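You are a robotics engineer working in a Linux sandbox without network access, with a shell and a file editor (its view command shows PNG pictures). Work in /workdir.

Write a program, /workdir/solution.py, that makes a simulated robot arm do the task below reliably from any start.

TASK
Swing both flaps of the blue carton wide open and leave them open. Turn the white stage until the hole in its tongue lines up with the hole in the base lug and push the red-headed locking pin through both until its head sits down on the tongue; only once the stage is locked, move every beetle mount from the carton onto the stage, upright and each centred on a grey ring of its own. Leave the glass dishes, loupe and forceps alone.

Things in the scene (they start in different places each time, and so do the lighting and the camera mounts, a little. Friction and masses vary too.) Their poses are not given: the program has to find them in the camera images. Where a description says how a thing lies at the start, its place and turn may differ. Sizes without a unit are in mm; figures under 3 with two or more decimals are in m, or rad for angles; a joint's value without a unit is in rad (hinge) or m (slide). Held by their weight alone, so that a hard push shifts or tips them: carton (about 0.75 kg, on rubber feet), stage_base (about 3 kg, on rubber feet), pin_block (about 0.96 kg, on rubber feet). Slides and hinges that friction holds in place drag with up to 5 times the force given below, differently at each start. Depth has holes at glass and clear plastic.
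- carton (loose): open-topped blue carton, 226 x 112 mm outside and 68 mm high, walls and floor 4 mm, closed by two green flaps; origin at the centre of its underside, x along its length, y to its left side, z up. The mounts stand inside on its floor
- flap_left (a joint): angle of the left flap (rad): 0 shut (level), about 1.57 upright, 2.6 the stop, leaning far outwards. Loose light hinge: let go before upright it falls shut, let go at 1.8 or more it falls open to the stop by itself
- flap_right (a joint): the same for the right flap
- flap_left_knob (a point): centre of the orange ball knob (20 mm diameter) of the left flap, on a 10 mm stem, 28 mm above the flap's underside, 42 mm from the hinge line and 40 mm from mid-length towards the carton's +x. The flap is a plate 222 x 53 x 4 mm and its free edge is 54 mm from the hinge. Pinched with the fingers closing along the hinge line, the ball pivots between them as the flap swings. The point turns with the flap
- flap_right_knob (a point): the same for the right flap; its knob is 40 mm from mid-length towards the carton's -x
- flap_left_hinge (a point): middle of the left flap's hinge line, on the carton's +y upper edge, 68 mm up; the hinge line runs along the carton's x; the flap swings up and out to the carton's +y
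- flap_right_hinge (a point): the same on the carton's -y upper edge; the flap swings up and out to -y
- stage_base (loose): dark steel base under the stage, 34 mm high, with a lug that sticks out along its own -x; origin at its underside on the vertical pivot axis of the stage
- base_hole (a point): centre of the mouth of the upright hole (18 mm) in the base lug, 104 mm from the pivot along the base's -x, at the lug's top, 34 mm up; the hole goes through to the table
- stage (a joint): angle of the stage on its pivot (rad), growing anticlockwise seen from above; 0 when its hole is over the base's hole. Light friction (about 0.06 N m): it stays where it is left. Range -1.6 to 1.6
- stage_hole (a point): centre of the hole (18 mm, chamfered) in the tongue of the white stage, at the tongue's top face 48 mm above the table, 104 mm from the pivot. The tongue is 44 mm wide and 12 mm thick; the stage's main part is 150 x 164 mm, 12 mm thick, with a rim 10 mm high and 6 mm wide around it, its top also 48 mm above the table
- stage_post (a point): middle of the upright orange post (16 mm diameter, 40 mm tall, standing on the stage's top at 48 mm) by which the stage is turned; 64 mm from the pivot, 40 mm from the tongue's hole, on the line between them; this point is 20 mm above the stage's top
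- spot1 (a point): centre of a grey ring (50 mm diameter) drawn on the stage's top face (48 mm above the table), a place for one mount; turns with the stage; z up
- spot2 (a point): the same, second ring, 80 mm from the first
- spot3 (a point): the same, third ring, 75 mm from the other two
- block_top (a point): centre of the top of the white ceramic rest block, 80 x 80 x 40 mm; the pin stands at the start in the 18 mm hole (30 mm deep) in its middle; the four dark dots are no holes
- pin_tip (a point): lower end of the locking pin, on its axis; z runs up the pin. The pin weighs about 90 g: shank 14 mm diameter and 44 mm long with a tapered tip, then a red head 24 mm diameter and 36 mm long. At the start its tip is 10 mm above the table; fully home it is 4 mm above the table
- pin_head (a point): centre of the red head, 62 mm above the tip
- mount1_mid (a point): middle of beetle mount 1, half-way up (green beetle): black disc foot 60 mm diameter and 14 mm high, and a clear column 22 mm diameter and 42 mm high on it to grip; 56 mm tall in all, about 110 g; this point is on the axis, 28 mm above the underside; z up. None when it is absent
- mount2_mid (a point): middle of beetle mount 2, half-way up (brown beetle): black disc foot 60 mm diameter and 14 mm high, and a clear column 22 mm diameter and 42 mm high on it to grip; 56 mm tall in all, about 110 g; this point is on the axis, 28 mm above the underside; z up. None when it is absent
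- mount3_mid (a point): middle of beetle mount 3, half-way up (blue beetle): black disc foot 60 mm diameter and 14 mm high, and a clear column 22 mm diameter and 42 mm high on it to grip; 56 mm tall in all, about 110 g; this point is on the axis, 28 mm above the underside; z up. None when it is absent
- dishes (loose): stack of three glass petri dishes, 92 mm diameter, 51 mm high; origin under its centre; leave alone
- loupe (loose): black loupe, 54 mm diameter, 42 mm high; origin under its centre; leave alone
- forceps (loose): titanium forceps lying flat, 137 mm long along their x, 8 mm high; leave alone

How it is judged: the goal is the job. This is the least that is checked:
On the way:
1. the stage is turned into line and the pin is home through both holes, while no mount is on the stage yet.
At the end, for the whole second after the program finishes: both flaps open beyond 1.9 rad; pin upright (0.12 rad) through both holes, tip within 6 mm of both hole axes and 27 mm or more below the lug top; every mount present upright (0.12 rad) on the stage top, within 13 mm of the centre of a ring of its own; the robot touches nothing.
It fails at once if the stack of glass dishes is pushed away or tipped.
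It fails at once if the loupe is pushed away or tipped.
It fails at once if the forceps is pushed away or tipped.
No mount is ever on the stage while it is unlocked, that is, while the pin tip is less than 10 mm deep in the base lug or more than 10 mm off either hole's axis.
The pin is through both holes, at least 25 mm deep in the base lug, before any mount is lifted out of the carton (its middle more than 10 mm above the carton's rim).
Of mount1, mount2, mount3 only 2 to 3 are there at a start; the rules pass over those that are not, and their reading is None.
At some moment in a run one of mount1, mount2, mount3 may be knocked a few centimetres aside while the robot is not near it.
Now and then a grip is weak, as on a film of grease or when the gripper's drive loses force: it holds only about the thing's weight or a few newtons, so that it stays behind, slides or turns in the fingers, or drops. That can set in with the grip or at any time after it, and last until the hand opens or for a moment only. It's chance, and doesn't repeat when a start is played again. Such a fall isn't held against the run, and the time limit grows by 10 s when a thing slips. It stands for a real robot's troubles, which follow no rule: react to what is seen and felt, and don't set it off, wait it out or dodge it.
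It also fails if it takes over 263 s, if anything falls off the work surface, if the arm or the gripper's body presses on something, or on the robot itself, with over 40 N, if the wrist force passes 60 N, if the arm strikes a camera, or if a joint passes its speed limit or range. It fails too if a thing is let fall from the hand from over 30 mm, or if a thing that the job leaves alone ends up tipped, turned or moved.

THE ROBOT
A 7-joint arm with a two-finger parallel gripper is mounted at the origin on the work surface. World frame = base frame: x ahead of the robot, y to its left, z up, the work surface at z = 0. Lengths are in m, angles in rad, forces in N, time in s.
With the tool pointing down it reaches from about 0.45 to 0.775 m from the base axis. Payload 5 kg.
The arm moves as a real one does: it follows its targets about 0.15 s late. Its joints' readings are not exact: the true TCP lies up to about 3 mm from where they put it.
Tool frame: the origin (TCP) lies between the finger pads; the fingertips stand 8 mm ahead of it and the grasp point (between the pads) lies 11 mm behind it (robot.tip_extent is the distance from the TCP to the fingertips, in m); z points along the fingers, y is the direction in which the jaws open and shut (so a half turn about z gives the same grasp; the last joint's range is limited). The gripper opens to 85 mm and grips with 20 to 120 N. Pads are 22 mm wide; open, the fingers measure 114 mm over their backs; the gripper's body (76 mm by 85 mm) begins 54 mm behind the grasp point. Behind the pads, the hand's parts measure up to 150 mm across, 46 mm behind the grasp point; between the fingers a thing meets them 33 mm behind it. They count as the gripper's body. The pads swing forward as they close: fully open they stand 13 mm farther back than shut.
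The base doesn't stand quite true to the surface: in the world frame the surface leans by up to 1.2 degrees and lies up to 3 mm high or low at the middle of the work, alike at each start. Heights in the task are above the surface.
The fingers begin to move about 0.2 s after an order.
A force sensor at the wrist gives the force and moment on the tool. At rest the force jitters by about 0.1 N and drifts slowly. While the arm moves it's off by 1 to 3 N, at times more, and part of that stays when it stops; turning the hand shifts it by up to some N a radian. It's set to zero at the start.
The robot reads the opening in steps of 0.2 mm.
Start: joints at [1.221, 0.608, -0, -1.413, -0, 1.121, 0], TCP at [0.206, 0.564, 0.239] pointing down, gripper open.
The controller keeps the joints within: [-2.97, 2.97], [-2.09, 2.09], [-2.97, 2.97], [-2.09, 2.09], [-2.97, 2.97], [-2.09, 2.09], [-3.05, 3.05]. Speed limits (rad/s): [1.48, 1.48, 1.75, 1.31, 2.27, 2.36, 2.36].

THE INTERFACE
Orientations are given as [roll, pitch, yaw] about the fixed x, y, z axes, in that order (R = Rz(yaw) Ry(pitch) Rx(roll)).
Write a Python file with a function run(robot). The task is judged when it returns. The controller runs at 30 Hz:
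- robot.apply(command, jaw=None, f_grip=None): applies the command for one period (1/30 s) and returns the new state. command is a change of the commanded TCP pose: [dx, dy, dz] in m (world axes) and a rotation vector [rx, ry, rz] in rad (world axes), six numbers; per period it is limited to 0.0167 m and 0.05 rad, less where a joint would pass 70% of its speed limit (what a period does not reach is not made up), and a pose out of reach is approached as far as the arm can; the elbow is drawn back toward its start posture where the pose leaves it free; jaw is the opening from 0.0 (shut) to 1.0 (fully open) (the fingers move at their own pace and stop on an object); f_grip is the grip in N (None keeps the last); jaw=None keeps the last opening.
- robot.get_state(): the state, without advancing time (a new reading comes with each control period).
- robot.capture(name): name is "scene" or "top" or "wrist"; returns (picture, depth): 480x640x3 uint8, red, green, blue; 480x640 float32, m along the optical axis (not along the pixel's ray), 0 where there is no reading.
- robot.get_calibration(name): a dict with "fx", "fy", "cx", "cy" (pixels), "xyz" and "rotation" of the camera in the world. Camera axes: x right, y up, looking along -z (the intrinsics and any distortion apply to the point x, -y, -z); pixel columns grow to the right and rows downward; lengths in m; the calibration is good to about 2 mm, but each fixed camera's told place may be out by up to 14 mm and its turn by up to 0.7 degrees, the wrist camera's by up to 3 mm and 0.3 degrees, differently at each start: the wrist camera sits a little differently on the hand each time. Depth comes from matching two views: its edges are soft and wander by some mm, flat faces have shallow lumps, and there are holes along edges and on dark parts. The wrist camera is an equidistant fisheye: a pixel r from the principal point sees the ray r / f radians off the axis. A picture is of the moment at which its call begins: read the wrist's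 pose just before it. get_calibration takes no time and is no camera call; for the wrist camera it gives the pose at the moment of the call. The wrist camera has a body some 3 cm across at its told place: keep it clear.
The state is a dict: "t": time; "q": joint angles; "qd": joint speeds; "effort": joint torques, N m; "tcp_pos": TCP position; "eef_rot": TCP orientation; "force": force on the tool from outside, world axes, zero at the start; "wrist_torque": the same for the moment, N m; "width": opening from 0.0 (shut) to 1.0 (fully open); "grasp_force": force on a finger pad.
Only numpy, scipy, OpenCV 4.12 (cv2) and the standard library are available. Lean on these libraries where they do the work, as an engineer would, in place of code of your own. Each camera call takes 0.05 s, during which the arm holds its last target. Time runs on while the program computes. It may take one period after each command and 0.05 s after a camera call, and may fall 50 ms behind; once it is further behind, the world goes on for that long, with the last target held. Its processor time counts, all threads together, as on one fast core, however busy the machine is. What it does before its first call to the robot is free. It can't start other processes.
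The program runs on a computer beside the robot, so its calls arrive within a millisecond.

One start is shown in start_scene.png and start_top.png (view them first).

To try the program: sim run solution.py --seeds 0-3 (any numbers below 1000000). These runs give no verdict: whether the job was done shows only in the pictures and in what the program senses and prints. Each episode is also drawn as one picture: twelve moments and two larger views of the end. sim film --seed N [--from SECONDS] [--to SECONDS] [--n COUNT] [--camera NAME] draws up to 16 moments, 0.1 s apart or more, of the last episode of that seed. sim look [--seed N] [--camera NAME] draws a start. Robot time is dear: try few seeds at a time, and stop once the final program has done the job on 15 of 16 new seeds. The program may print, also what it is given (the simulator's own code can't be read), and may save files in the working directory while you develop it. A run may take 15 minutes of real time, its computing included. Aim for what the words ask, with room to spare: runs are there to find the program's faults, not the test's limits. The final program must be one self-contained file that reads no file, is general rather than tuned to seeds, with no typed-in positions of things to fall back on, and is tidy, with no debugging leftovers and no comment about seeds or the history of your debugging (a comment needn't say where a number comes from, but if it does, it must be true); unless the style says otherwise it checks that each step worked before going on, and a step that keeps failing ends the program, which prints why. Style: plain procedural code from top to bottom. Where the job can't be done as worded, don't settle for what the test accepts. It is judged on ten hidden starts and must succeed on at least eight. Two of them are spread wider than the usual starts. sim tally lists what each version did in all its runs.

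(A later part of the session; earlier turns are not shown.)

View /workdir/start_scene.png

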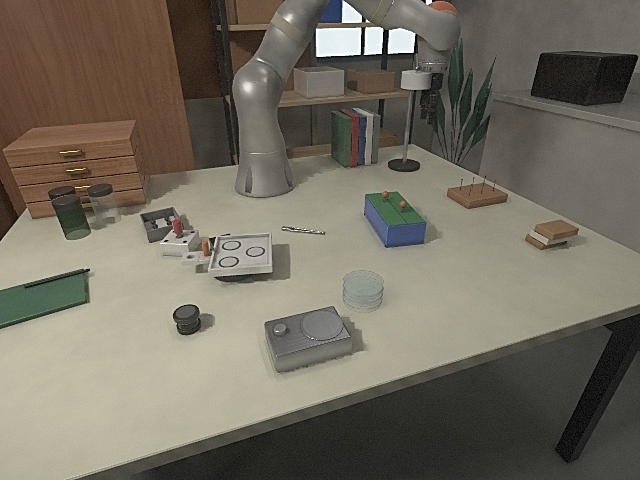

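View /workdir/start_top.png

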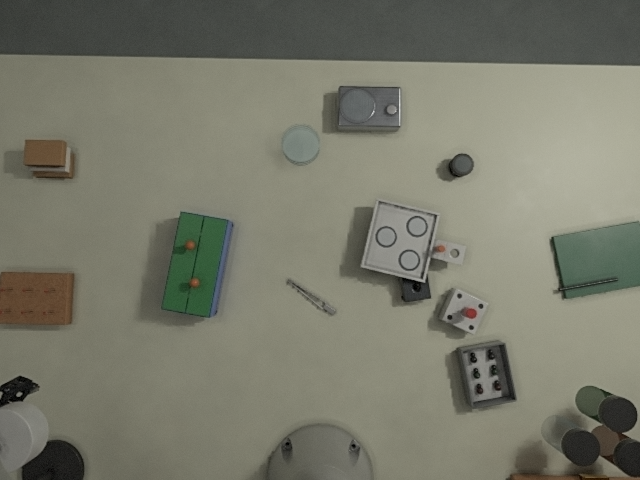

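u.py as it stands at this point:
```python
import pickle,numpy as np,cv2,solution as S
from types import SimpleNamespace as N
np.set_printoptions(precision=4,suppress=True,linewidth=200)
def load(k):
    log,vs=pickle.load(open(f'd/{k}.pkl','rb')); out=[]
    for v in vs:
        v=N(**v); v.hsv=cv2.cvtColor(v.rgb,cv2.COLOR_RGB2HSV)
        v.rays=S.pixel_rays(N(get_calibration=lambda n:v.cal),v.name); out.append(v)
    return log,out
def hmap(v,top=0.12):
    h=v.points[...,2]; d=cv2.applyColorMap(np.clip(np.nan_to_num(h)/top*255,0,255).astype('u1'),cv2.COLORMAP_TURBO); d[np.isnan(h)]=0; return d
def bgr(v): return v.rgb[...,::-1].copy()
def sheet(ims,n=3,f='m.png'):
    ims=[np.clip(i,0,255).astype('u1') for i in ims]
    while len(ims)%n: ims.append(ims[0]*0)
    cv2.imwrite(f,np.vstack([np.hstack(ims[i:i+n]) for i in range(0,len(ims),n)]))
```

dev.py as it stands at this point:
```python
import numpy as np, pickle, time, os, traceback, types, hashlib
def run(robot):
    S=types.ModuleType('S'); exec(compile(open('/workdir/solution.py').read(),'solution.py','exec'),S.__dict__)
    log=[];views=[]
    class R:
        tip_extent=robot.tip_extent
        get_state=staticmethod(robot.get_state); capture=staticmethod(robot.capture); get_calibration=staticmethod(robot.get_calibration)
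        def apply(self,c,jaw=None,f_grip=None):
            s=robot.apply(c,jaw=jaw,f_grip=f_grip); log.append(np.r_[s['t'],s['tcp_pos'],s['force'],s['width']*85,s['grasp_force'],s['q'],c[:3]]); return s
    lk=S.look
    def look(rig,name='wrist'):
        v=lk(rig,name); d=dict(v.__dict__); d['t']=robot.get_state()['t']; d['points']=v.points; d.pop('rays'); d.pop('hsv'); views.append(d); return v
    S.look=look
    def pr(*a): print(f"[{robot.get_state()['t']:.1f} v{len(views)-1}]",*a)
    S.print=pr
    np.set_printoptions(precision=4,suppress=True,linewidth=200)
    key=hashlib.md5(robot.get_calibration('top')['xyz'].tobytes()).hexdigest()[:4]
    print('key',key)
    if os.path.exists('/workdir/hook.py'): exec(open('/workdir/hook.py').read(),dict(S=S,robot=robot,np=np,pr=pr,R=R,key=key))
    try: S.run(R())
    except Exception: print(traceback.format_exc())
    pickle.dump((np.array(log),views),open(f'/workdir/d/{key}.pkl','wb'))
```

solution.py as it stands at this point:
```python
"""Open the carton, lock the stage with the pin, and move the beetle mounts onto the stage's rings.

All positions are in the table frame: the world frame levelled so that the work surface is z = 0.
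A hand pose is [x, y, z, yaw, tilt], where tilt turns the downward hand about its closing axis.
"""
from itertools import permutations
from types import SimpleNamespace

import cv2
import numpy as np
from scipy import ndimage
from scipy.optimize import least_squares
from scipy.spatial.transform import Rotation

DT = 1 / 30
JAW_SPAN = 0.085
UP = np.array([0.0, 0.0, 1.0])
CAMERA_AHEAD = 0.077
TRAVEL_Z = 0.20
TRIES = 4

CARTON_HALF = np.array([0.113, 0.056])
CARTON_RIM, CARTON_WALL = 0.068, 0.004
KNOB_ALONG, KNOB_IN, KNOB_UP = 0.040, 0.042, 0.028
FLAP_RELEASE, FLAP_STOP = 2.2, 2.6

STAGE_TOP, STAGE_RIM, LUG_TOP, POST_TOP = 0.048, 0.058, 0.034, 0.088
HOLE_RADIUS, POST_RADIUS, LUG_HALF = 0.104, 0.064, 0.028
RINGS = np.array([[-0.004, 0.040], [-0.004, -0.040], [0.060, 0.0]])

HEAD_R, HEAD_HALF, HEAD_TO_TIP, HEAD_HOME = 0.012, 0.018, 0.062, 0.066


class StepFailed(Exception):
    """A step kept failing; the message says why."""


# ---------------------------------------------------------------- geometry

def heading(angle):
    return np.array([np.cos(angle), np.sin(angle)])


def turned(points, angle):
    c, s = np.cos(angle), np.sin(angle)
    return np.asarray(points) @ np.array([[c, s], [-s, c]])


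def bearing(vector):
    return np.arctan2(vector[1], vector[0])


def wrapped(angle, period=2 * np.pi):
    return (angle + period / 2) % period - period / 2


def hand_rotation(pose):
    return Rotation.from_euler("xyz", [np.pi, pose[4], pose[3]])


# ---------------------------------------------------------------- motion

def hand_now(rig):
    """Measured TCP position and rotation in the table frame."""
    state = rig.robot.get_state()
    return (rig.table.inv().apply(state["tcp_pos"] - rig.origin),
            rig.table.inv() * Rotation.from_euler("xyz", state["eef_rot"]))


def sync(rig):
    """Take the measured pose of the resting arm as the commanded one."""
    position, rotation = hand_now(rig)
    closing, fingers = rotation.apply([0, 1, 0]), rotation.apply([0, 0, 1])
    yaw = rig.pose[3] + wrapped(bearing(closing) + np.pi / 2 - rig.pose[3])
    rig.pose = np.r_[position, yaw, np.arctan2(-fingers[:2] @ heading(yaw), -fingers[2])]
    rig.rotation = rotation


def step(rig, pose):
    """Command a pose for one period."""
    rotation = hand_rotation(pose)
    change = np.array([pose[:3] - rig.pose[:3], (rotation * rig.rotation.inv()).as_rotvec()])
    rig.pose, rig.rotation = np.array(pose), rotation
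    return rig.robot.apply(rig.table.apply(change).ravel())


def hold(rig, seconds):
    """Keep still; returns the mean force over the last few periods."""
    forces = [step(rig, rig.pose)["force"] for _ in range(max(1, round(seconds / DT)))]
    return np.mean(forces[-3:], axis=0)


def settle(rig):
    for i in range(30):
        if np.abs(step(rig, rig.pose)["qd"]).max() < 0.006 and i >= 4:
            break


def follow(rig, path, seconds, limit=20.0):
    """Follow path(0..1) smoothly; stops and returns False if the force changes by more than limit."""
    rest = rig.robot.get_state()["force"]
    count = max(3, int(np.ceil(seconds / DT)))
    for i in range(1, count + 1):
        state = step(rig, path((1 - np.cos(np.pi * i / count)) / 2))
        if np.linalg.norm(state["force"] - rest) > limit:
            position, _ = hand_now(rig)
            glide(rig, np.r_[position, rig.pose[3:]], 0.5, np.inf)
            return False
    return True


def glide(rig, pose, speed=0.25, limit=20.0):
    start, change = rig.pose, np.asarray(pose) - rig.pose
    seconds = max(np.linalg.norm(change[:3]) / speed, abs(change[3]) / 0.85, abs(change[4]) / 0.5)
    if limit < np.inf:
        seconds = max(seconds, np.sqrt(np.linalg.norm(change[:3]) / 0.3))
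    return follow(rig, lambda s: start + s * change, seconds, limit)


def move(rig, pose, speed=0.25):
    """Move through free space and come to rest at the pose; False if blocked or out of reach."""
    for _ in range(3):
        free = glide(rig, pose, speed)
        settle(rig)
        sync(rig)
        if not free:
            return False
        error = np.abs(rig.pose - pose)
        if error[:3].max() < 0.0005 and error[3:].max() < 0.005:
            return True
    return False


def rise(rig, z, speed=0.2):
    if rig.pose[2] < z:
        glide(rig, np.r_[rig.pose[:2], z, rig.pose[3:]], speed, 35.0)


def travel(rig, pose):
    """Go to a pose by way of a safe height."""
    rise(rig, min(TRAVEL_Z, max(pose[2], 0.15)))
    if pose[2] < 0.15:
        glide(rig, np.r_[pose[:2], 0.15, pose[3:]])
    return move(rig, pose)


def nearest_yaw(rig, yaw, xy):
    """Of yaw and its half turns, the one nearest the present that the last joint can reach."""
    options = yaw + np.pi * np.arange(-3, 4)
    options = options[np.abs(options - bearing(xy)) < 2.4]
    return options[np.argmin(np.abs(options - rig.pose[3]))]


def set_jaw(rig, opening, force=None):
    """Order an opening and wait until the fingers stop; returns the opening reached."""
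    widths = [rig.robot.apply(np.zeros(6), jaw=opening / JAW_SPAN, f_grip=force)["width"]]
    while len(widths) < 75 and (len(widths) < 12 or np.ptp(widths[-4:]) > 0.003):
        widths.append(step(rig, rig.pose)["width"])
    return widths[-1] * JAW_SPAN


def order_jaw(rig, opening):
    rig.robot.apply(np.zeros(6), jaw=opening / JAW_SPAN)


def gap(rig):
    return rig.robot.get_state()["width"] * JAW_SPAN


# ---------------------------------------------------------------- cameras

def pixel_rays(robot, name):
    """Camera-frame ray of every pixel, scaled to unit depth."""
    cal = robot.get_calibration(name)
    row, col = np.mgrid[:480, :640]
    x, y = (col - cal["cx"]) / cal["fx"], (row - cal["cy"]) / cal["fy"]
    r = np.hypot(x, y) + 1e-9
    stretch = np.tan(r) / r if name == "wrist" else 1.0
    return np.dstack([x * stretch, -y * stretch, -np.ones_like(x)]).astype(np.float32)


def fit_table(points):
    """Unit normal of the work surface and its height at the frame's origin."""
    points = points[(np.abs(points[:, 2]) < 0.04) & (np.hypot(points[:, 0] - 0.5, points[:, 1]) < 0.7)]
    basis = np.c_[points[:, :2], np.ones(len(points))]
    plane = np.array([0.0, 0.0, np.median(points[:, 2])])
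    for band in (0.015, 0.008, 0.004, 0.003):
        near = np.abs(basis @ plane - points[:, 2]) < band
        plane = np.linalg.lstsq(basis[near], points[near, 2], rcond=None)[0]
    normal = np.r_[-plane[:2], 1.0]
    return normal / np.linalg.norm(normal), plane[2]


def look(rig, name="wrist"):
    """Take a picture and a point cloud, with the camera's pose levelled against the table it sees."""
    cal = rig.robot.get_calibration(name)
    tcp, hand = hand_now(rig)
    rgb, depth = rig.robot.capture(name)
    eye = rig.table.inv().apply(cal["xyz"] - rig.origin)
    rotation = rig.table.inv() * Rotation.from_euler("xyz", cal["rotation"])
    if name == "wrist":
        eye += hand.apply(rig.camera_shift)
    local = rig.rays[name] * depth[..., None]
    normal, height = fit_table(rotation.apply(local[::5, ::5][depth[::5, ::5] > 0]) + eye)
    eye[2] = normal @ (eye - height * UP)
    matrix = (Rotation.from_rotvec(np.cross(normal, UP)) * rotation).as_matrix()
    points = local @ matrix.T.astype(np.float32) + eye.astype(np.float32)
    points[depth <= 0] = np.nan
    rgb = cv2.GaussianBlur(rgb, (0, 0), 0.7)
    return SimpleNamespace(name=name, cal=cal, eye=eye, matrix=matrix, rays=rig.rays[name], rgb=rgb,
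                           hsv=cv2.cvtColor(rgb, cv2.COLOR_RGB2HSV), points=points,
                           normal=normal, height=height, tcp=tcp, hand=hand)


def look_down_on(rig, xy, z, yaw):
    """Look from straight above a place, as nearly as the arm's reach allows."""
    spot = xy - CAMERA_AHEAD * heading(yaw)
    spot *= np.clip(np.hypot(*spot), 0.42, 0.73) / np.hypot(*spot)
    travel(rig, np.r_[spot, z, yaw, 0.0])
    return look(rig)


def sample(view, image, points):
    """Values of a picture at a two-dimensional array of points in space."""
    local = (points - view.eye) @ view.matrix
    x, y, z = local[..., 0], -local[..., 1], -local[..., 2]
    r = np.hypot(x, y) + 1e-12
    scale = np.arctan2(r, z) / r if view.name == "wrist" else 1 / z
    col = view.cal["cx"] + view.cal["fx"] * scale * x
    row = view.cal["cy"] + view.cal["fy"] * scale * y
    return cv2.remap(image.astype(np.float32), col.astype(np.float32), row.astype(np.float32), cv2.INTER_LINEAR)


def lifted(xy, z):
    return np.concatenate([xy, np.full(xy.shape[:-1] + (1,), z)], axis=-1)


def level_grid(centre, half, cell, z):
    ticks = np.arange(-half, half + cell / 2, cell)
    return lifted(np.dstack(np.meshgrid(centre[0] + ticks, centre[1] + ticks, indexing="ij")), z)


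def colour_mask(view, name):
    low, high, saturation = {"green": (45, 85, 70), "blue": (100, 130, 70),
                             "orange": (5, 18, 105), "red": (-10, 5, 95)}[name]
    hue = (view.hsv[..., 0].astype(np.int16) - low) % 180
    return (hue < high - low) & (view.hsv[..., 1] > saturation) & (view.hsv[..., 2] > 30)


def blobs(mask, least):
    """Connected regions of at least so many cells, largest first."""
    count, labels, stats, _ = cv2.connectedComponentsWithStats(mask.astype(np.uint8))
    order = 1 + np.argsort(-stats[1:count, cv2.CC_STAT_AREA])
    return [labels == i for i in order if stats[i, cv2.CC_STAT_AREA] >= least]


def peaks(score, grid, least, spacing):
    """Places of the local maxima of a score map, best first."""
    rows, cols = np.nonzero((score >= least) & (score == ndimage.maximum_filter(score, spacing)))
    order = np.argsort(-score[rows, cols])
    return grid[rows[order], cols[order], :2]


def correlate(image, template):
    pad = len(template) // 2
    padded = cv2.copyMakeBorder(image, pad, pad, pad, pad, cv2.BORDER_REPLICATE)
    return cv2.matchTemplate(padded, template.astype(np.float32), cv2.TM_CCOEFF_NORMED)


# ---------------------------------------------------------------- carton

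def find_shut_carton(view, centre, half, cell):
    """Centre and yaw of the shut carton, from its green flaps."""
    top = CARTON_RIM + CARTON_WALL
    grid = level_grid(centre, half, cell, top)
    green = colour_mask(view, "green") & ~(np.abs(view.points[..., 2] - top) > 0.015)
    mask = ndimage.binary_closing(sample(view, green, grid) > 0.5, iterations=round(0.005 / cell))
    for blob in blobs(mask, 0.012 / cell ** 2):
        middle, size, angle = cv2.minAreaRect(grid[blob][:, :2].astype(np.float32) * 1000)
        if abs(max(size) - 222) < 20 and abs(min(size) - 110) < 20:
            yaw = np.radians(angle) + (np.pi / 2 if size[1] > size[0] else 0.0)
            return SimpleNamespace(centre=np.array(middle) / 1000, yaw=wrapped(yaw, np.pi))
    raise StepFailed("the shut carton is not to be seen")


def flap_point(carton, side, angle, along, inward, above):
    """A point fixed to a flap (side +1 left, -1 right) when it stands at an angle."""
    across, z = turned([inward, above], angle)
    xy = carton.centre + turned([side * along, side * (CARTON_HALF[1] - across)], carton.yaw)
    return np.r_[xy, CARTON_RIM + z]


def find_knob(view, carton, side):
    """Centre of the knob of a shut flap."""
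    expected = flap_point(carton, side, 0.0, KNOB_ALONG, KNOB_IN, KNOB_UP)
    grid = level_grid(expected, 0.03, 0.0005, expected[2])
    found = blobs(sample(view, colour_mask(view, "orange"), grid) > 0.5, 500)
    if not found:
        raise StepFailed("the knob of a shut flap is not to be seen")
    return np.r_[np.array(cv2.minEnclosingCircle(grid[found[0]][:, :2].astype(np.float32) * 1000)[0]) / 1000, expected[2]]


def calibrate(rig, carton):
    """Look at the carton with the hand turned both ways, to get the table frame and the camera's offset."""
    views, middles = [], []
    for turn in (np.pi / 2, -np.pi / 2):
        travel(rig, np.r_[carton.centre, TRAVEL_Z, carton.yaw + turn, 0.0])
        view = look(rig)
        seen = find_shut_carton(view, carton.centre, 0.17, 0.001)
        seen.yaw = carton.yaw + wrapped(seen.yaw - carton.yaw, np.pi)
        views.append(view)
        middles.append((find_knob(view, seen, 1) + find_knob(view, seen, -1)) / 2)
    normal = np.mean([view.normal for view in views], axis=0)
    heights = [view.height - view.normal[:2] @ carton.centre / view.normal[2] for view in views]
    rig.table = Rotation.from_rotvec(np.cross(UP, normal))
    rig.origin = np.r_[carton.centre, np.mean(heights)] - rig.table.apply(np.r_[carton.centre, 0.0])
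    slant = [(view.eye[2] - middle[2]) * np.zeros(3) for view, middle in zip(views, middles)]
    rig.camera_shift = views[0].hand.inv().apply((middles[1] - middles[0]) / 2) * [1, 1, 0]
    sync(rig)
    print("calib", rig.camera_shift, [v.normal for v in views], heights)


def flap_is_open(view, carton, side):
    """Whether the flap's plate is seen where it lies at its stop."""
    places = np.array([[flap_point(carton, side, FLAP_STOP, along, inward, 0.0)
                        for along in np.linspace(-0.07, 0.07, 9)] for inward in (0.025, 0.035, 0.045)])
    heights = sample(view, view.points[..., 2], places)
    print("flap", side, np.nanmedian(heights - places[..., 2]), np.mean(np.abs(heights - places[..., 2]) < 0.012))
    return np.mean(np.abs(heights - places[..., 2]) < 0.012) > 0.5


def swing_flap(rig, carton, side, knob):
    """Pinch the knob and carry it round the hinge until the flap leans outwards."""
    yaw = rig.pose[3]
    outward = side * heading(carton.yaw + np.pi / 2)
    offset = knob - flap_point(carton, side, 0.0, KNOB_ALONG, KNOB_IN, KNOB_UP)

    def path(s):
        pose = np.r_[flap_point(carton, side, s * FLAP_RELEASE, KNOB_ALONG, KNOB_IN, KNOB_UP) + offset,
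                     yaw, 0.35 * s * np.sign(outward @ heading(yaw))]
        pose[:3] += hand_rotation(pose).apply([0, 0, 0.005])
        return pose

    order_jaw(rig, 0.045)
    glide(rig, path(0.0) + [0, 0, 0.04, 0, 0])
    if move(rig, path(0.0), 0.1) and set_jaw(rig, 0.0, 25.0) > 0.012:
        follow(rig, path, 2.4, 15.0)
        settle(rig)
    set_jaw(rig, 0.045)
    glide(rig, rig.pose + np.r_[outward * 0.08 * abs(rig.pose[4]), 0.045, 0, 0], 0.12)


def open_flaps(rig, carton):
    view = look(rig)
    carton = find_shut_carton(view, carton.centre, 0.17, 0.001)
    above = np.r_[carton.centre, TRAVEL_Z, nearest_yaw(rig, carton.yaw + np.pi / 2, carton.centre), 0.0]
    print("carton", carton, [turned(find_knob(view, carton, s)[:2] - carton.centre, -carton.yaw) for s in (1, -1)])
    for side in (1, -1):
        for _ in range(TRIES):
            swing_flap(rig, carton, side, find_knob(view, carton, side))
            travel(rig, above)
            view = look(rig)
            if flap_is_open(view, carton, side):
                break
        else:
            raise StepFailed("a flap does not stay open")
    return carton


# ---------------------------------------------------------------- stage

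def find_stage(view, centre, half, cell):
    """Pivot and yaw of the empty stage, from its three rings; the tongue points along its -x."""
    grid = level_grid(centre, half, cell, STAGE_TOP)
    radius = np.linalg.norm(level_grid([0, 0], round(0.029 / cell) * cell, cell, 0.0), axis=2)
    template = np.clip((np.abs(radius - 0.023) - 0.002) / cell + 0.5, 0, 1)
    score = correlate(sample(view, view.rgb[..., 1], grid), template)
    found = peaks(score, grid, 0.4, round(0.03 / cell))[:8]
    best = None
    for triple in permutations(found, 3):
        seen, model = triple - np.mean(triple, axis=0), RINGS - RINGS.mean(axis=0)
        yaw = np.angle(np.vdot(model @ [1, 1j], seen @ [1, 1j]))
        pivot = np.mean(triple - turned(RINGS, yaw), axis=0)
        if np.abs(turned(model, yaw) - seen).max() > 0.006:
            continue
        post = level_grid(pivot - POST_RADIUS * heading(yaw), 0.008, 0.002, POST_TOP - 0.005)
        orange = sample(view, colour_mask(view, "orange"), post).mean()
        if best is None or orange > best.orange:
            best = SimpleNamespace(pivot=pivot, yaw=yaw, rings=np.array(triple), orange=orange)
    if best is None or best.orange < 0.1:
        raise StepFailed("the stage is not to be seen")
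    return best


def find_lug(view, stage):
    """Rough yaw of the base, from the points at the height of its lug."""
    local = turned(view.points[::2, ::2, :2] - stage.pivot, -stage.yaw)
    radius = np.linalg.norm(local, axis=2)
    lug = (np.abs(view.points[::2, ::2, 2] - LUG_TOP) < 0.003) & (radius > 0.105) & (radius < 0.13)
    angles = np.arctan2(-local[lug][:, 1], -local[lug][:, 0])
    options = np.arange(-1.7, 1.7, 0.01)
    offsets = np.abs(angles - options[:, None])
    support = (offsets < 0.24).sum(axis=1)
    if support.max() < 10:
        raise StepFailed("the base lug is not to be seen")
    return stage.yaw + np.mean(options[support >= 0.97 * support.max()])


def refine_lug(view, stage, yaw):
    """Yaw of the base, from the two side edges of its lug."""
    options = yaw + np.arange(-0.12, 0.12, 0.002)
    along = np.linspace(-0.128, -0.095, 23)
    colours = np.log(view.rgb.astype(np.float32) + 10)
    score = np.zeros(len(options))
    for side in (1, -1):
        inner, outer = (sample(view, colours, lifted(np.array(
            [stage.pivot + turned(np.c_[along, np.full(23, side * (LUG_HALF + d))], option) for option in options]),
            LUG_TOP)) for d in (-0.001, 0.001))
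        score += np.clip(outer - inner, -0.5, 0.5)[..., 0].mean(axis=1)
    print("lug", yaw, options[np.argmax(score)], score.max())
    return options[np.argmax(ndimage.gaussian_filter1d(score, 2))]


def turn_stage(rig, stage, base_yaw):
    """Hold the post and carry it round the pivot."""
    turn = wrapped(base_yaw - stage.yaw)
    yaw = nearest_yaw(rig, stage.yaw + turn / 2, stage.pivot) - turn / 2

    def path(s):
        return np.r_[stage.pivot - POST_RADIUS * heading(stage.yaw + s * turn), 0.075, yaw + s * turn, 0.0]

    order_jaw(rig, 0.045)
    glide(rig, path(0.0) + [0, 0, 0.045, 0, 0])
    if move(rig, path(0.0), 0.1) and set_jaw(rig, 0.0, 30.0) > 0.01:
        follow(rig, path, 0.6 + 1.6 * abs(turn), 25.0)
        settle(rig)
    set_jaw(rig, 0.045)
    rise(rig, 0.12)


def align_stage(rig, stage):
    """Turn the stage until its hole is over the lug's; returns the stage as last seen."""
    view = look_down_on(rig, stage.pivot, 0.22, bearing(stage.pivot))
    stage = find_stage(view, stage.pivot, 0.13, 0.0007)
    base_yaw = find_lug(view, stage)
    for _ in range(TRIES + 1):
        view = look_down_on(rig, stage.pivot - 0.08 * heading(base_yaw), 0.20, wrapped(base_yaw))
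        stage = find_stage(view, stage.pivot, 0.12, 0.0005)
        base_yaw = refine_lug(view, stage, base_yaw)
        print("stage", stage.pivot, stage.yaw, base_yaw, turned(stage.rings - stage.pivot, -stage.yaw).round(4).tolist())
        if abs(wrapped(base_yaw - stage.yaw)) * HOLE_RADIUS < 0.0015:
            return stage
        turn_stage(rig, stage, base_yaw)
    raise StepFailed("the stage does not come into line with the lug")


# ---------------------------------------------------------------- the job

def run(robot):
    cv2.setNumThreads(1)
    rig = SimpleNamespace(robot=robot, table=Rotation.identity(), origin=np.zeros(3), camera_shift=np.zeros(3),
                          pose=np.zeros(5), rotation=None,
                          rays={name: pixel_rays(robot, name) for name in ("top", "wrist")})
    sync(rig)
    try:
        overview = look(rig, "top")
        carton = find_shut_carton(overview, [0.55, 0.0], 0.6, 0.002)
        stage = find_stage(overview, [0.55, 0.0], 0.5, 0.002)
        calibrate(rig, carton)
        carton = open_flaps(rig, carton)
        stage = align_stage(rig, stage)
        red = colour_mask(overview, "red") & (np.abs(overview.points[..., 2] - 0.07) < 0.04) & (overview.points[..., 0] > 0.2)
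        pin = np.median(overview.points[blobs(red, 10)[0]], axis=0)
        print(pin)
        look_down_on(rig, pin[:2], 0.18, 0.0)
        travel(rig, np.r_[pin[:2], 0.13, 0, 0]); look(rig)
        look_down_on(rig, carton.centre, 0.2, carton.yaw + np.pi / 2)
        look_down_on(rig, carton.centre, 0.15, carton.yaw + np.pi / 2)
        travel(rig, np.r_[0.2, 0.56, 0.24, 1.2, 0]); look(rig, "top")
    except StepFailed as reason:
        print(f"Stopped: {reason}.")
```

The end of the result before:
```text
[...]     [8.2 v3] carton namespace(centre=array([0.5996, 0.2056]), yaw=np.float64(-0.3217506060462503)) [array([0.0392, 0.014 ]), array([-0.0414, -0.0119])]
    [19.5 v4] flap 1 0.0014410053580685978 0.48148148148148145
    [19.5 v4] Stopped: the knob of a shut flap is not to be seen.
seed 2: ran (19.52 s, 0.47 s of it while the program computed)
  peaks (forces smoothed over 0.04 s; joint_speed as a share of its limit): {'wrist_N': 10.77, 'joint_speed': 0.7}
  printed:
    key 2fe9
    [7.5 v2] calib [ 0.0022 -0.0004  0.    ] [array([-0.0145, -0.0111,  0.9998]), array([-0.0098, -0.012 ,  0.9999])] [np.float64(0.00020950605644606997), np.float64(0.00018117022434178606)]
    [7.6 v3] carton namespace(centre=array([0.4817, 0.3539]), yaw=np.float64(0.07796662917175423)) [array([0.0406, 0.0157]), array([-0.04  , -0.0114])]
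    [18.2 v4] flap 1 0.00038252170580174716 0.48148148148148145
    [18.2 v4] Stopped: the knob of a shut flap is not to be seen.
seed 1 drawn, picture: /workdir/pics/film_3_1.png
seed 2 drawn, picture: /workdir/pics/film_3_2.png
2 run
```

```bash
cd /workdir; python3 -c "
from u import *
l,v=load('650d'); sheet([bgr(v[1]),bgr(v[2]),bgr(v[4]),hmap(v[4])],2)
for r in l[::5]:
  if r[0]>3: print(r.round(3)[:16])
"
```

View /workdir/m.png

```text
[ 3.1    0.576  0.201  0.2   -0.204  0.238  0.054 84.938  0.     0.367  0.674 -0.051 -1.412  0.036  1.057 -0.948]
[ 3.267  0.576  0.2    0.2   -0.047  0.212 -0.098 84.938  0.     0.365  0.674 -0.047 -1.412  0.034  1.057 -0.946]
[ 3.483  0.576  0.2    0.2    0.037  0.261 -0.069 84.938  0.     0.363  0.674 -0.044 -1.412  0.032  1.057 -0.944]
[ 3.65   0.576  0.201  0.2   -0.     0.137 -0.487 84.938  0.     0.364  0.674 -0.045 -1.412  0.032  1.057 -0.932]
[ 3.817  0.576  0.2    0.2    0.418  0.106 -0.281 84.938  0.     0.368  0.674 -0.051 -1.412  0.036  1.057 -0.895]
[ 3.983  0.576  0.2    0.2   -0.335  0.412 -0.202 84.938  0.     0.375  0.675 -0.063 -1.412  0.045  1.057 -0.831]
[ 4.15   0.576  0.2    0.2    0.19  -0.192  0.214 84.938  0.     0.387  0.675 -0.081 -1.412  0.058  1.057 -0.741]
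[ 4.317  0.576  0.2    0.2    0.414 -0.226 -0.157 84.938  0.     0.402  0.676 -0.103 -1.412  0.074  1.058 -0.627]
[ 4.483  0.576  0.2    0.2   -0.267  0.283  0.323 84.938  0.     0.419  0.677 -0.13  -1.412  0.093  1.059 -0.49 ]
[ 4.65   0.576  0.2    0.2    0.538 -0.634  0.374 84.938  0.     0.438  0.679 -0.159 -1.412  0.115  1.06  -0.333]
[ 4.817  0.576  0.2    0.2   -0.447  0.15  -0.188 84.938  0.     0.458  0.681 -0.191 -1.412  0.138  1.062 -0.159]
[ 4.983  0.576  0.2    0.2   -1.018 -0.684  0.807 84.938  0.     0.479  0.684 -0.224 -1.412  0.161  1.064  0.029]
[ 5.15   0.576  0.2    0.2   -0.386 -0.319  0.37  84.938  0.     0.5    0.687 -0.257 -1.412  0.186  1.067  0.227]
[ 5.317  0.576  0.2    0.2   -1.161 -0.096  0.393 84.938  0.     0.521  0.691 -0.29  -1.412  0.209  1.069  0.431]
[ 5.483  0.576  0.2    0.2   -0.658  0.471  0.073 84.938  0.     0.54   0.695 -0.321 -1.412  0.232  1.072  0.637]
[ 5.65   0.576  0.2    0.2    0.015  0.381 -0.691 84.938  0.     0.558  0.699 -0.349 -1.412  0.253  1.075  0.842]
[ 5.817  0.576  0.2    0.2   -1.159  0.503 -0.565 84.938  0.     0.573  0.703 -0.374 -1.412  0.271  1.078  1.04 ]
[ 5.983  0.576  0.2    0.2   -1.811 -0.212 -0.245 84.938  0.     0.586  0.706 -0.395 -1.412  0.287  1.081  1.23 ]
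[ 6.15   0.576  0.201  0.2   -0.373  0.831 -0.09  84.938  0.     0.597  0.709 -0.411 -1.412  0.299  1.083  1.406]
[ 6.317  0.576  0.201  0.2   -0.959  0.545 -0.545 84.938  0.     0.603  0.711 -0.423 -1.412  0.308  1.085  1.565]
[ 6.483  0.576  0.201  0.2   -0.549  0.475 -0.561 84.938  0.     0.607  0.712 -0.428 -1.412  0.312  1.085  1.705]
[ 6.65   0.576  0.2    0.2   -0.645  0.306  0.034 84.938  0.     0.607  0.712 -0.428 -1.412  0.312  1.085  1.822]
[ 6.817  0.576  0.201  0.2   -0.538  0.854 -0.793 84.938  0.     0.603  0.711 -0.422 -1.412  0.307  1.084  1.915]
[ 6.983  0.576  0.201  0.2   -0.614  0.634 -0.137 84.938  0.     0.596  0.708 -0.41  -1.412  0.298  1.083  1.981]
[ 7.15   0.576  0.2    0.2   -0.622  0.982  0.151 84.938  0.     0.585  0.705 -0.392 -1.412  0.285  1.08   2.019]
[ 7.317  0.576  0.2    0.2   -0.587  0.553  0.138 84.938  0.     0.571  0.702 -0.37  -1.412  0.268  1.078  2.037]
[ 7.483  0.576  0.2    0.2   -0.627  0.756  0.042 84.938  0.     0.557  0.699 -0.348 -1.412  0.252  1.075  2.048]
[ 7.65   0.576  0.2    0.2   -0.563  0.668 -0.028 84.938  0.     0.544  0.696 -0.327 -1.412  0.236  1.073  2.059]
[ 7.817  0.576  0.2    0.2   -0.627  0.646  0.181 84.938  0.     0.532  0.693 -0.307 -1.412  0.222  1.071  2.068]
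[ 7.983  0.576  0.2    0.2   -0.631  0.588  0.038 84.938  0.     0.52   0.691 -0.289 -1.412  0.208  1.069  2.077]
[ 8.25   0.576  0.2    0.2   -0.601  0.616  0.047 84.938  0.     0.506  0.688 -0.266 -1.412  0.192  1.067  2.089]
[ 8.417  0.58   0.201  0.196 -1.796  0.672  2.197 81.588  0.     0.498  0.696 -0.254 -1.407  0.183  1.056  2.094]
[ 8.583  0.6    0.202  0.176 -0.884  1.61   0.153 58.728  0.     0.469  0.756 -0.232 -1.354  0.184  1.042  2.09 ]
[ 8.75   0.625  0.204  0.149  1.065  0.594 -1.017 44.933  0.     0.435  0.837 -0.208 -1.278  0.185  1.032  2.084]
[ 8.917  0.637  0.205  0.135 -0.623  0.913 -0.016 44.933  0.     0.416  0.878 -0.191 -1.237  0.18   1.027  2.086]
[ 9.083  0.64   0.205  0.12  -0.305  0.264  0.383 44.933  0.     0.406  0.901 -0.175 -1.234  0.172  1.005  2.09 ]
[ 9.25   0.64   0.205  0.101  0.072  0.946 -0.952 44.933  0.     0.398  0.928 -0.161 -1.237  0.165  0.974  2.094]
[ 9.417  0.64   0.205  0.094 -0.587  0.856 -0.328 44.933  0.     0.392  0.936 -0.149 -1.238  0.156  0.964  2.099]
[ 9.583  0.64   0.205  0.094 -0.569  0.726  0.083 44.933  0.     0.386  0.936 -0.14  -1.238  0.147  0.961  2.104]
[ 9.75   0.64   0.205  0.093 -0.436  0.65   0.232 44.933  0.     0.381  0.936 -0.131 -1.238  0.138  0.961  2.11 ]
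[ 9.917  0.64   0.205  0.093 -0.518  0.554  0.097 44.933  0.     0.376  0.936 -0.122 -1.238  0.129  0.96   2.114]
[10.083  0.64   0.205  0.093 -0.375  0.696  0.28  44.933  0.     0.372  0.935 -0.114 -1.238  0.122  0.96   2.119]
[10.25   0.64   0.205  0.093 -0.467  0.622  0.06  44.933  0.     0.368  0.935 -0.107 -1.238  0.114  0.959  2.123]
[10.417  0.64   0.205  0.093 -0.383  0.89   0.051 44.933  0.     0.364  0.934 -0.1   -1.238  0.107  0.959  2.128]
[10.583  0.64   0.205  0.093 -0.396  0.583  0.045 21.875  0.     0.36   0.934 -0.093 -1.238  0.101  0.959  2.131]
[10.75   0.64   0.205  0.094 -1.357  0.645  2.439 17.737 24.315  0.356  0.934 -0.087 -1.238  0.095  0.958  2.135]
[10.917  0.64   0.206  0.094 -1.252  0.087 -0.211 17.737 24.375  0.354  0.934 -0.082 -1.236  0.088  0.96   2.139]
[11.083  0.64   0.207  0.096 -2.073 -0.296 -0.099 17.737 24.404  0.357  0.935 -0.081 -1.227  0.079  0.972  2.149]
[11.25   0.641  0.209  0.099 -1.796 -0.988 -1.036 17.737 24.404  0.367  0.94  -0.083 -1.208  0.066  0.995  2.166]
[11.417  0.643  0.214  0.104 -2.186 -0.501 -3.061 17.737 24.446  0.382  0.948 -0.089 -1.178  0.05   1.031  2.188]
[11.583  0.645  0.221  0.109 -3.766 -0.558 -2.426 17.737 24.454  0.402  0.963 -0.096 -1.135  0.031  1.077  2.215]
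[11.75   0.648  0.23   0.113 -3.571 -1.353 -1.437 17.737 24.46   0.425  0.987 -0.105 -1.078  0.012  1.132  2.244]
[11.917  0.651  0.24   0.116 -4.99  -0.799  1.568 17.737 24.658  0.449  1.019 -0.113 -1.01  -0.007  1.193  2.274]
[12.083  0.655  0.251  0.116 -5.377 -0.228  2.816 17.737 24.962  0.472  1.061 -0.121 -0.932 -0.026  1.257  2.301]
[12.25   0.659  0.262  0.113 -6.414  2.291  6.09  17.737 25.318  0.492  1.109 -0.127 -0.849 -0.042  1.32   2.326]
[12.417  0.662  0.272  0.108 -6.234  3.781  8.633 17.737 25.765  0.509  1.16  -0.133 -0.765 -0.057  1.38   2.345]
[12.583  0.664  0.279  0.102 -4.27   6.112  8.464 17.737 26.3    0.521  1.21  -0.138 -0.687 -0.069  1.433  2.361]
[12.75   0.666  0.284  0.095 -3.797  7.246  9.345 17.737 26.729  0.529  1.253 -0.141 -0.62  -0.08   1.477  2.371]
[12.917  0.667  0.287  0.09  -0.402  9.223  9.351 17.737 26.962  0.534  1.288 -0.144 -0.568 -0.088  1.51   2.378]
[13.083  0.668  0.289  0.087  0.337  9.01   7.615 17.737 27.047  0.536  1.31  -0.144 -0.535 -0.094  1.531  2.382]
[13.25   0.668  0.289  0.085  0.718  7.758  6.797 17.737 27.044  0.537  1.318 -0.143 -0.522 -0.098  1.539  2.384]
[13.417  0.668  0.289  0.085  0.491  7.247  6.603 17.737 27.026  0.536  1.319 -0.141 -0.52  -0.1    1.54   2.385]
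[13.583  0.668  0.289  0.085  0.299  7.159  6.656 17.737 27.025  0.536  1.319 -0.139 -0.52  -0.102  1.541  2.385]
[13.75   0.668  0.289  0.085  0.471  7.191  6.687 17.737 27.025  0.535  1.319 -0.137 -0.52  -0.104  1.541  2.386]
[13.917  0.668  0.289  0.085  0.478  7.355  6.689 17.737 27.024  0.535  1.319 -0.136 -0.52  -0.105  1.541  2.386]
[14.083  0.668  0.289  0.085  0.519  7.287  6.644 17.737 27.025  0.535  1.319 -0.134 -0.52  -0.107  1.541  2.386]
[14.25   0.668  0.289  0.085  0.627  7.065  6.621 17.737 27.024  0.534  1.319 -0.133 -0.52  -0.108  1.541  2.387]
[14.417  0.668  0.289  0.085 -0.659  0.708 -0.21  31.137  0.     0.534  1.319 -0.132 -0.52  -0.11   1.541  2.387]
[14.583  0.668  0.289  0.085 -0.316  0.935 -0.303 44.933  0.144  0.533  1.319 -0.13  -0.52  -0.111  1.541  2.387]
[14.75   0.668  0.289  0.085 -0.415  0.33  -1.171 44.933  0.089  0.533  1.32  -0.129 -0.519 -0.112  1.542  2.388]
[14.917  0.67   0.294  0.095 -0.597  0.35  -1.369 44.933  0.068  0.535  1.329 -0.127 -0.474 -0.112  1.578  2.387]
[15.083  0.674  0.307  0.116  0.023  0.902  1.17  44.933  0.     0.538  1.361 -0.126 -0.355 -0.112  1.667  2.385]
[15.25   0.676  0.313  0.129 -0.471  1.241 -1.345 44.933  0.     0.539  1.388 -0.125 -0.266 -0.112  1.729  2.382]
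[15.417  0.676  0.314  0.15   0.145  0.274 -0.455 44.933  0.     0.537  1.381 -0.125 -0.227 -0.114  1.774  2.375]
[15.583  0.676  0.314  0.183 -1.056  0.344  0.618 44.933  0.     0.533  1.379 -0.126 -0.146 -0.116  1.854  2.36 ]
[15.75   0.676  0.314  0.201 -0.567  1.519 -0.098 44.933  0.     0.528  1.389 -0.127 -0.081 -0.117  1.907  2.35 ]
[15.917  0.675  0.311  0.204 -0.015  1.28  -0.146 44.933  0.     0.53   1.333 -0.124 -0.187 -0.114  1.852  2.353]
[16.083  0.673  0.306  0.205 -0.508  0.5   -0.628 44.933  0.     0.529  1.257 -0.119 -0.334 -0.108  1.766  2.356]
[16.25   0.669  0.298  0.205 -0.313  1.434 -0.607 44.933  0.     0.524  1.177 -0.112 -0.486 -0.1    1.672  2.356]
[16.417  0.663  0.289  0.205 -1.104 -0.159 -0.086 44.933  0.     0.515  1.11  -0.105 -0.613 -0.092  1.592  2.353]
[16.583  0.661  0.287  0.205 -0.528  0.7   -0.103 44.933  0.     0.513  1.094 -0.103 -0.643 -0.09   1.573  2.353]
[16.75   0.661  0.287  0.205 -0.629  0.907  0.189 44.933  0.     0.512  1.093 -0.102 -0.646 -0.091  1.57   2.353]
[16.917  0.661  0.287  0.205 -0.349  0.879  0.126 44.933  0.     0.512  1.092 -0.101 -0.647 -0.092  1.57   2.353]
[17.083  0.658  0.283  0.204 -0.027  1.596 -0.631 44.933  0.     0.507  1.068 -0.097 -0.693 -0.088  1.539  2.35 ]
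[17.25   0.649  0.27   0.204 -0.337  1.168 -0.678 44.933  0.     0.489  0.995 -0.087 -0.827 -0.074  1.449  2.338]
[17.417  0.637  0.254  0.204 -0.577  0.535 -0.645 44.933  0.     0.461  0.913 -0.074 -0.977 -0.054  1.344  2.315]
[17.583  0.627  0.24   0.203 -1.304 -0.634 -0.064 44.933  0.     0.433  0.85  -0.063 -1.091 -0.036  1.262  2.292]
[17.75   0.624  0.237  0.203 -0.532  0.601  0.219 44.933  0.     0.426  0.837 -0.059 -1.114 -0.033  1.245  2.287]
[17.917  0.624  0.237  0.203 -0.204  0.947  0.035 44.933  0.     0.425  0.835 -0.057 -1.117 -0.033  1.242  2.287]
[18.083  0.624  0.237  0.203 -0.269  0.763  0.003 44.933  0.     0.424  0.835 -0.056 -1.118 -0.034  1.242  2.287]
[18.25   0.624  0.237  0.203 -0.273  0.788  0.099 44.933  0.     0.423  0.835 -0.054 -1.118 -0.035  1.242  2.288]
[18.417  0.624  0.237  0.203 -0.562  0.846  0.021 44.933  0.     0.423  0.835 -0.053 -1.118 -0.036  1.242  2.288]
[18.583  0.624  0.237  0.203  0.051  1.915 -0.042 44.933  0.     0.422  0.833 -0.052 -1.12  -0.036  1.24   2.288]
[18.75   0.616  0.227  0.203  0.005  1.787  1.187 44.933  0.     0.399  0.795 -0.042 -1.19  -0.022  1.189  2.268]
[18.917  0.603  0.21   0.202 -1.638 -1.336 -0.012 44.933  0.     0.354  0.731 -0.024 -1.305  0.007  1.104  2.225]
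[19.083  0.598  0.204  0.202 -0.651  0.139 -0.117 44.933  0.     0.337  0.708 -0.016 -1.345  0.018  1.074  2.209]
[19.25   0.597  0.203  0.202 -0.33   0.484  0.296 44.933  0.     0.334  0.705 -0.014 -1.35   0.019  1.07   2.207]
[19.417  0.597  0.203  0.202 -0.344  0.706 -0.085 44.933  0.     0.333  0.705 -0.013 -1.351  0.018  1.07   2.207]
```

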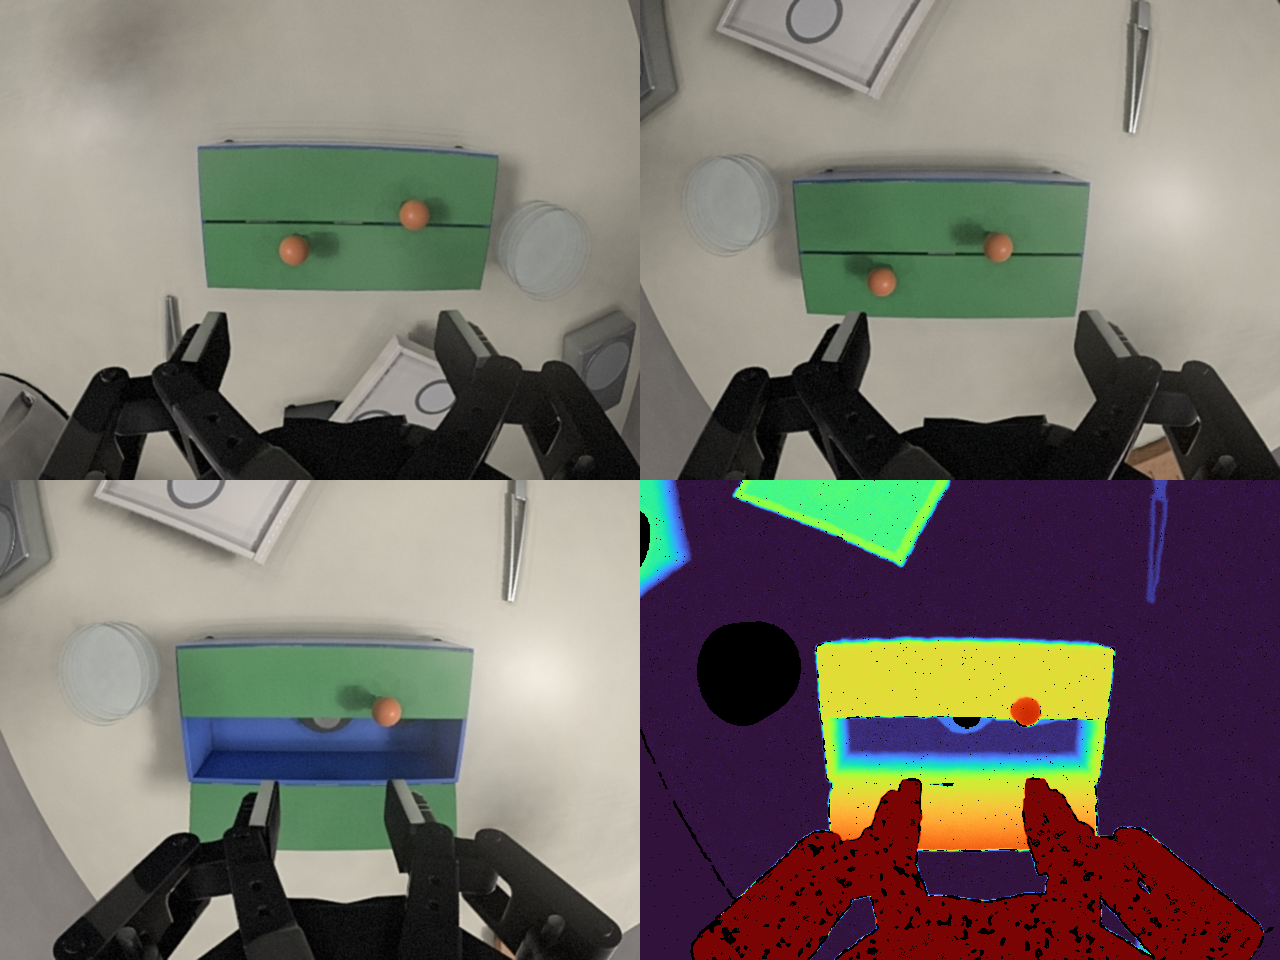

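```bash
cd /workdir; python3 - <<'E'
s=open('solution.py').read()
def rep(a,b):
    global s
    assert s.count(a)==1,a
    s=s.replace(a,b)
rep('''    for i in range(30):
        if np.abs(step(rig, rig.pose)["qd"]).max() < 0.006 and i >= 4:
            break
''','''    """Wait until the TCP has come to rest."""
    track = []
    while len(track) < 30 and (len(track) < 6 or np.ptp(track[-3:], axis=0).max() > 0.0001):
        track.append(step(rig, rig.pose)["tcp_pos"])
''')
rep('''def follow(rig, path, seconds, limit=20.0):
    """Follow path(0..1) smoothly; stops and returns False if the force changes by more than limit."""
    rest = rig.robot.get_state()["force"]
    count = max(3, int(np.ceil(seconds / DT)))
    for i in range(1, count + 1):
        state = step(rig, path((1 - np.cos(np.pi * i / count)) / 2))
        if np.linalg.norm(state["force"] - rest) > limit:
''','''def give_way(force, slack):
    """How far the hand yields in one period to the part of a force beyond the slack."""
    size = np.linalg.norm(force)
    return force / max(size, 1e-9) * max(size - slack, 0.0) * YIELD * DT


def follow(rig, path, seconds, limit=20.0, slack=np.inf, rest=None):
    """Follow path(0..1) smoothly, yielding to forces beyond the slack; False if one passes the limit."""
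    rest = rig.robot.get_state()["force"] if rest is None else rest
    count = max(3, int(np.ceil(seconds / DT)))
    shift = np.zeros(5)
    for i in range(1, count + 1):
        force = step(rig, path((1 - np.cos(np.pi * i / count)) / 2) + shift)["force"] - rest
        shift[:3] += give_way(force, slack)
        if np.linalg.norm(force) > limit:
''')
rep("TRIES = 4\n","TRIES = 4\nYIELD = 0.001  # m/s per N\n")
rep('''

# ---------------------------------------------------------------- motion
''','''

def reachable(pose):
    """Whether the wrist centre lies within the span of the elbow."""
    wrist = pose[:3] - hand_rotation(pose).apply([0, 0, WRIST_TO_TCP])
    return 0.425 < np.linalg.norm(wrist - SHOULDER_Z * UP) < 0.80


# ---------------------------------------------------------------- motion
''')
rep("CAMERA_AHEAD = 0.077\n","CAMERA_AHEAD = 0.077\nSHOULDER_Z, WRIST_TO_TCP = 0.36, 0.291\n")
rep("= 2.2, 2.6","= 2.05, 2.6")
rep('''    def path(s):
        pose = np.r_[flap_point(carton, side, s * FLAP_RELEASE, KNOB_ALONG, KNOB_IN, KNOB_UP) + offset,
                     yaw, 0.35 * s * np.sign(outward @ heading(yaw))]
        pose[:3] += hand_rotation(pose).apply([0, 0, 0.005])
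        return pose

''','''    def path(s):
        pose = np.r_[flap_point(carton, side, s * FLAP_RELEASE, KNOB_ALONG, KNOB_IN, KNOB_UP) + offset, yaw, s * lean]
        pose[:3] += hand_rotation(pose).apply([0, 0, 0.005])
        return pose

    away = np.r_[0.012 * outward, 0.045, 0.0, 0.0]
    for lean in np.array([0.2, 0.1, 0.0]) * np.sign(outward @ heading(yaw)):
        if reachable(path(1.0) + away):
            break
''')
rep('''    if move(rig, path(0.0), 0.1) and set_jaw(rig, 0.0, 25.0) > 0.012:
        follow(rig, path, 2.4, 15.0)
        settle(rig)
    set_jaw(rig, 0.045)
    glide(rig, rig.pose + np.r_[outward * 0.08 * abs(rig.pose[4]), 0.045, 0, 0], 0.12)
''','''    if move(rig, path(0.0), 0.1):
        rest = hold(rig, 0.1)
        if set_jaw(rig, 0.0, 20.0) > 0.012:
            follow(rig, path, 2.8, 18.0, 2.5, rest)
            settle(rig)
    set_jaw(rig, 0.045)
    glide(rig, rig.pose + away, 0.12)
''')
rep('''    above = np.r_[carton.centre, TRAVEL_Z, nearest_yaw(rig, carton.yaw + np.pi / 2, carton.centre), 0.0]
''','''    yaw = nearest_yaw(rig, carton.yaw + np.pi / 2, carton.centre)
''')
rep('''            travel(rig, above)
            view = look(rig)
''','''            view = look_down_on(rig, carton.centre, TRAVEL_Z, yaw)
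''')
rep('''    if move(rig, path(0.0), 0.1) and set_jaw(rig, 0.0, 30.0) > 0.01:
        follow(rig, path, 0.6 + 1.6 * abs(turn), 25.0)
        settle(rig)
''','''    if move(rig, path(0.0), 0.1):
        rest = hold(rig, 0.1)
        if set_jaw(rig, 0.0, 30.0) > 0.01:
            follow(rig, path, 0.6 + 1.8 * abs(turn), 25.0, 7.0, rest)
            settle(rig)
''')
rep('''    rise(rig, min(TRAVEL_Z, max(pose[2], 0.15)))
''','''    rise(rig, 0.13)
''')
rep('''    slant = [(view.eye[2] - middle[2]) * np.zeros(3) for view, middle in zip(views, middles)]
''','')
open('solution.py','w').write(s)
E
sim run dev.py --seeds 1-3
```

```text
seed 1: ran (27.3 s, 0.3 s of it while the program computed)
  peaks (forces smoothed over 0.04 s; joint_speed as a share of its limit): {'wrist_N': 6.23, 'joint_speed': 0.7}
  printed:
    key 650d
    [6.8 v2] calib [ 0.0011  0.0018 -0.    ] [array([-0.011 , -0.0103,  0.9999]), array([-0.0145, -0.0134,  0.9998])] [np.float64(0.0016097807590654024), np.float64(0.0015791199405914922)]
    [6.8 v3] carton namespace(centre=array([0.5998, 0.2052]), yaw=np.float64(-0.31949317754824413)) [array([0.0389, 0.0142]), array([-0.0417, -0.0116])]
    [14.4 v4] flap 1 0.00024366725382055088 1.0
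    [22.5 v5] flap -1 0.0009036694854184513 0.7037037037037037
    [26.0 v7] Stopped: the stage is not to be seen.
seed 2: ran (26.68 s, 0.32 s of it while the program computed)
  peaks (forces smoothed over 0.04 s; joint_speed as a share of its limit): {'wrist_N': 5.81, 'joint_speed': 0.69}
  printed:
    key 2fe9
    [6.1 v2] calib [ 0.0023 -0.0003 -0.    ] [array([-0.0145, -0.0111,  0.9998]), array([-0.0099, -0.012 ,  0.9999])] [np.float64(0.00019709574603784218), np.float64(0.0001969500595245966)]
    [6.1 v3] carton namespace(centre=array([0.4815, 0.3543]), yaw=np.float64(0.08490179193356462)) [array([0.0406, 0.0147]), array([-0.0401, -0.0117])]
    [13.5 v4] flap 1 0.0004354635129198148 1.0
    [21.4 v5] flap -1 0.0010473200927003934 0.7777777777777778
    [25.4 v7] Stopped: the stage is not to be seen.
seed 3: ran (26.78 s, 0.32 s of it while the program computed)
  peaks (forces smoothed over 0.04 s; joint_speed as a share of its limit): {'wrist_N': 6.68, 'joint_speed': 0.7}
  printed:
    key ebdc
    [6.3 v2] calib [-0.0004 -0.0006  0.    ] [array([-0.0098, -0.0097,  0.9999]), array([-0.015 , -0.0133,  0.9998])] [np.float64(0.0014019455051478133), np.float64(0.0014591534273803337)]
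    [6.3 v3] carton namespace(centre=array([0.4724, 0.2635]), yaw=np.float64(-0.16514781235993947)) [array([0.0403, 0.0153]), array([-0.04 , -0.011])]
    [13.6 v4] flap 1 -0.0002573155294105789 0.9629629629629629
    [21.4 v5] flap -1 0.0011888736734613492 0.6666666666666666
    [25.4 v7] Stopped: the stage is not to be seen.
seed 1 drawn, picture: /workdir/pics/film_6_1.png
seed 2 drawn, picture: /workdir/pics/film_6_2.png
seed 3 drawn, picture: /workdir/pics/film_6_3.png
3 run
```

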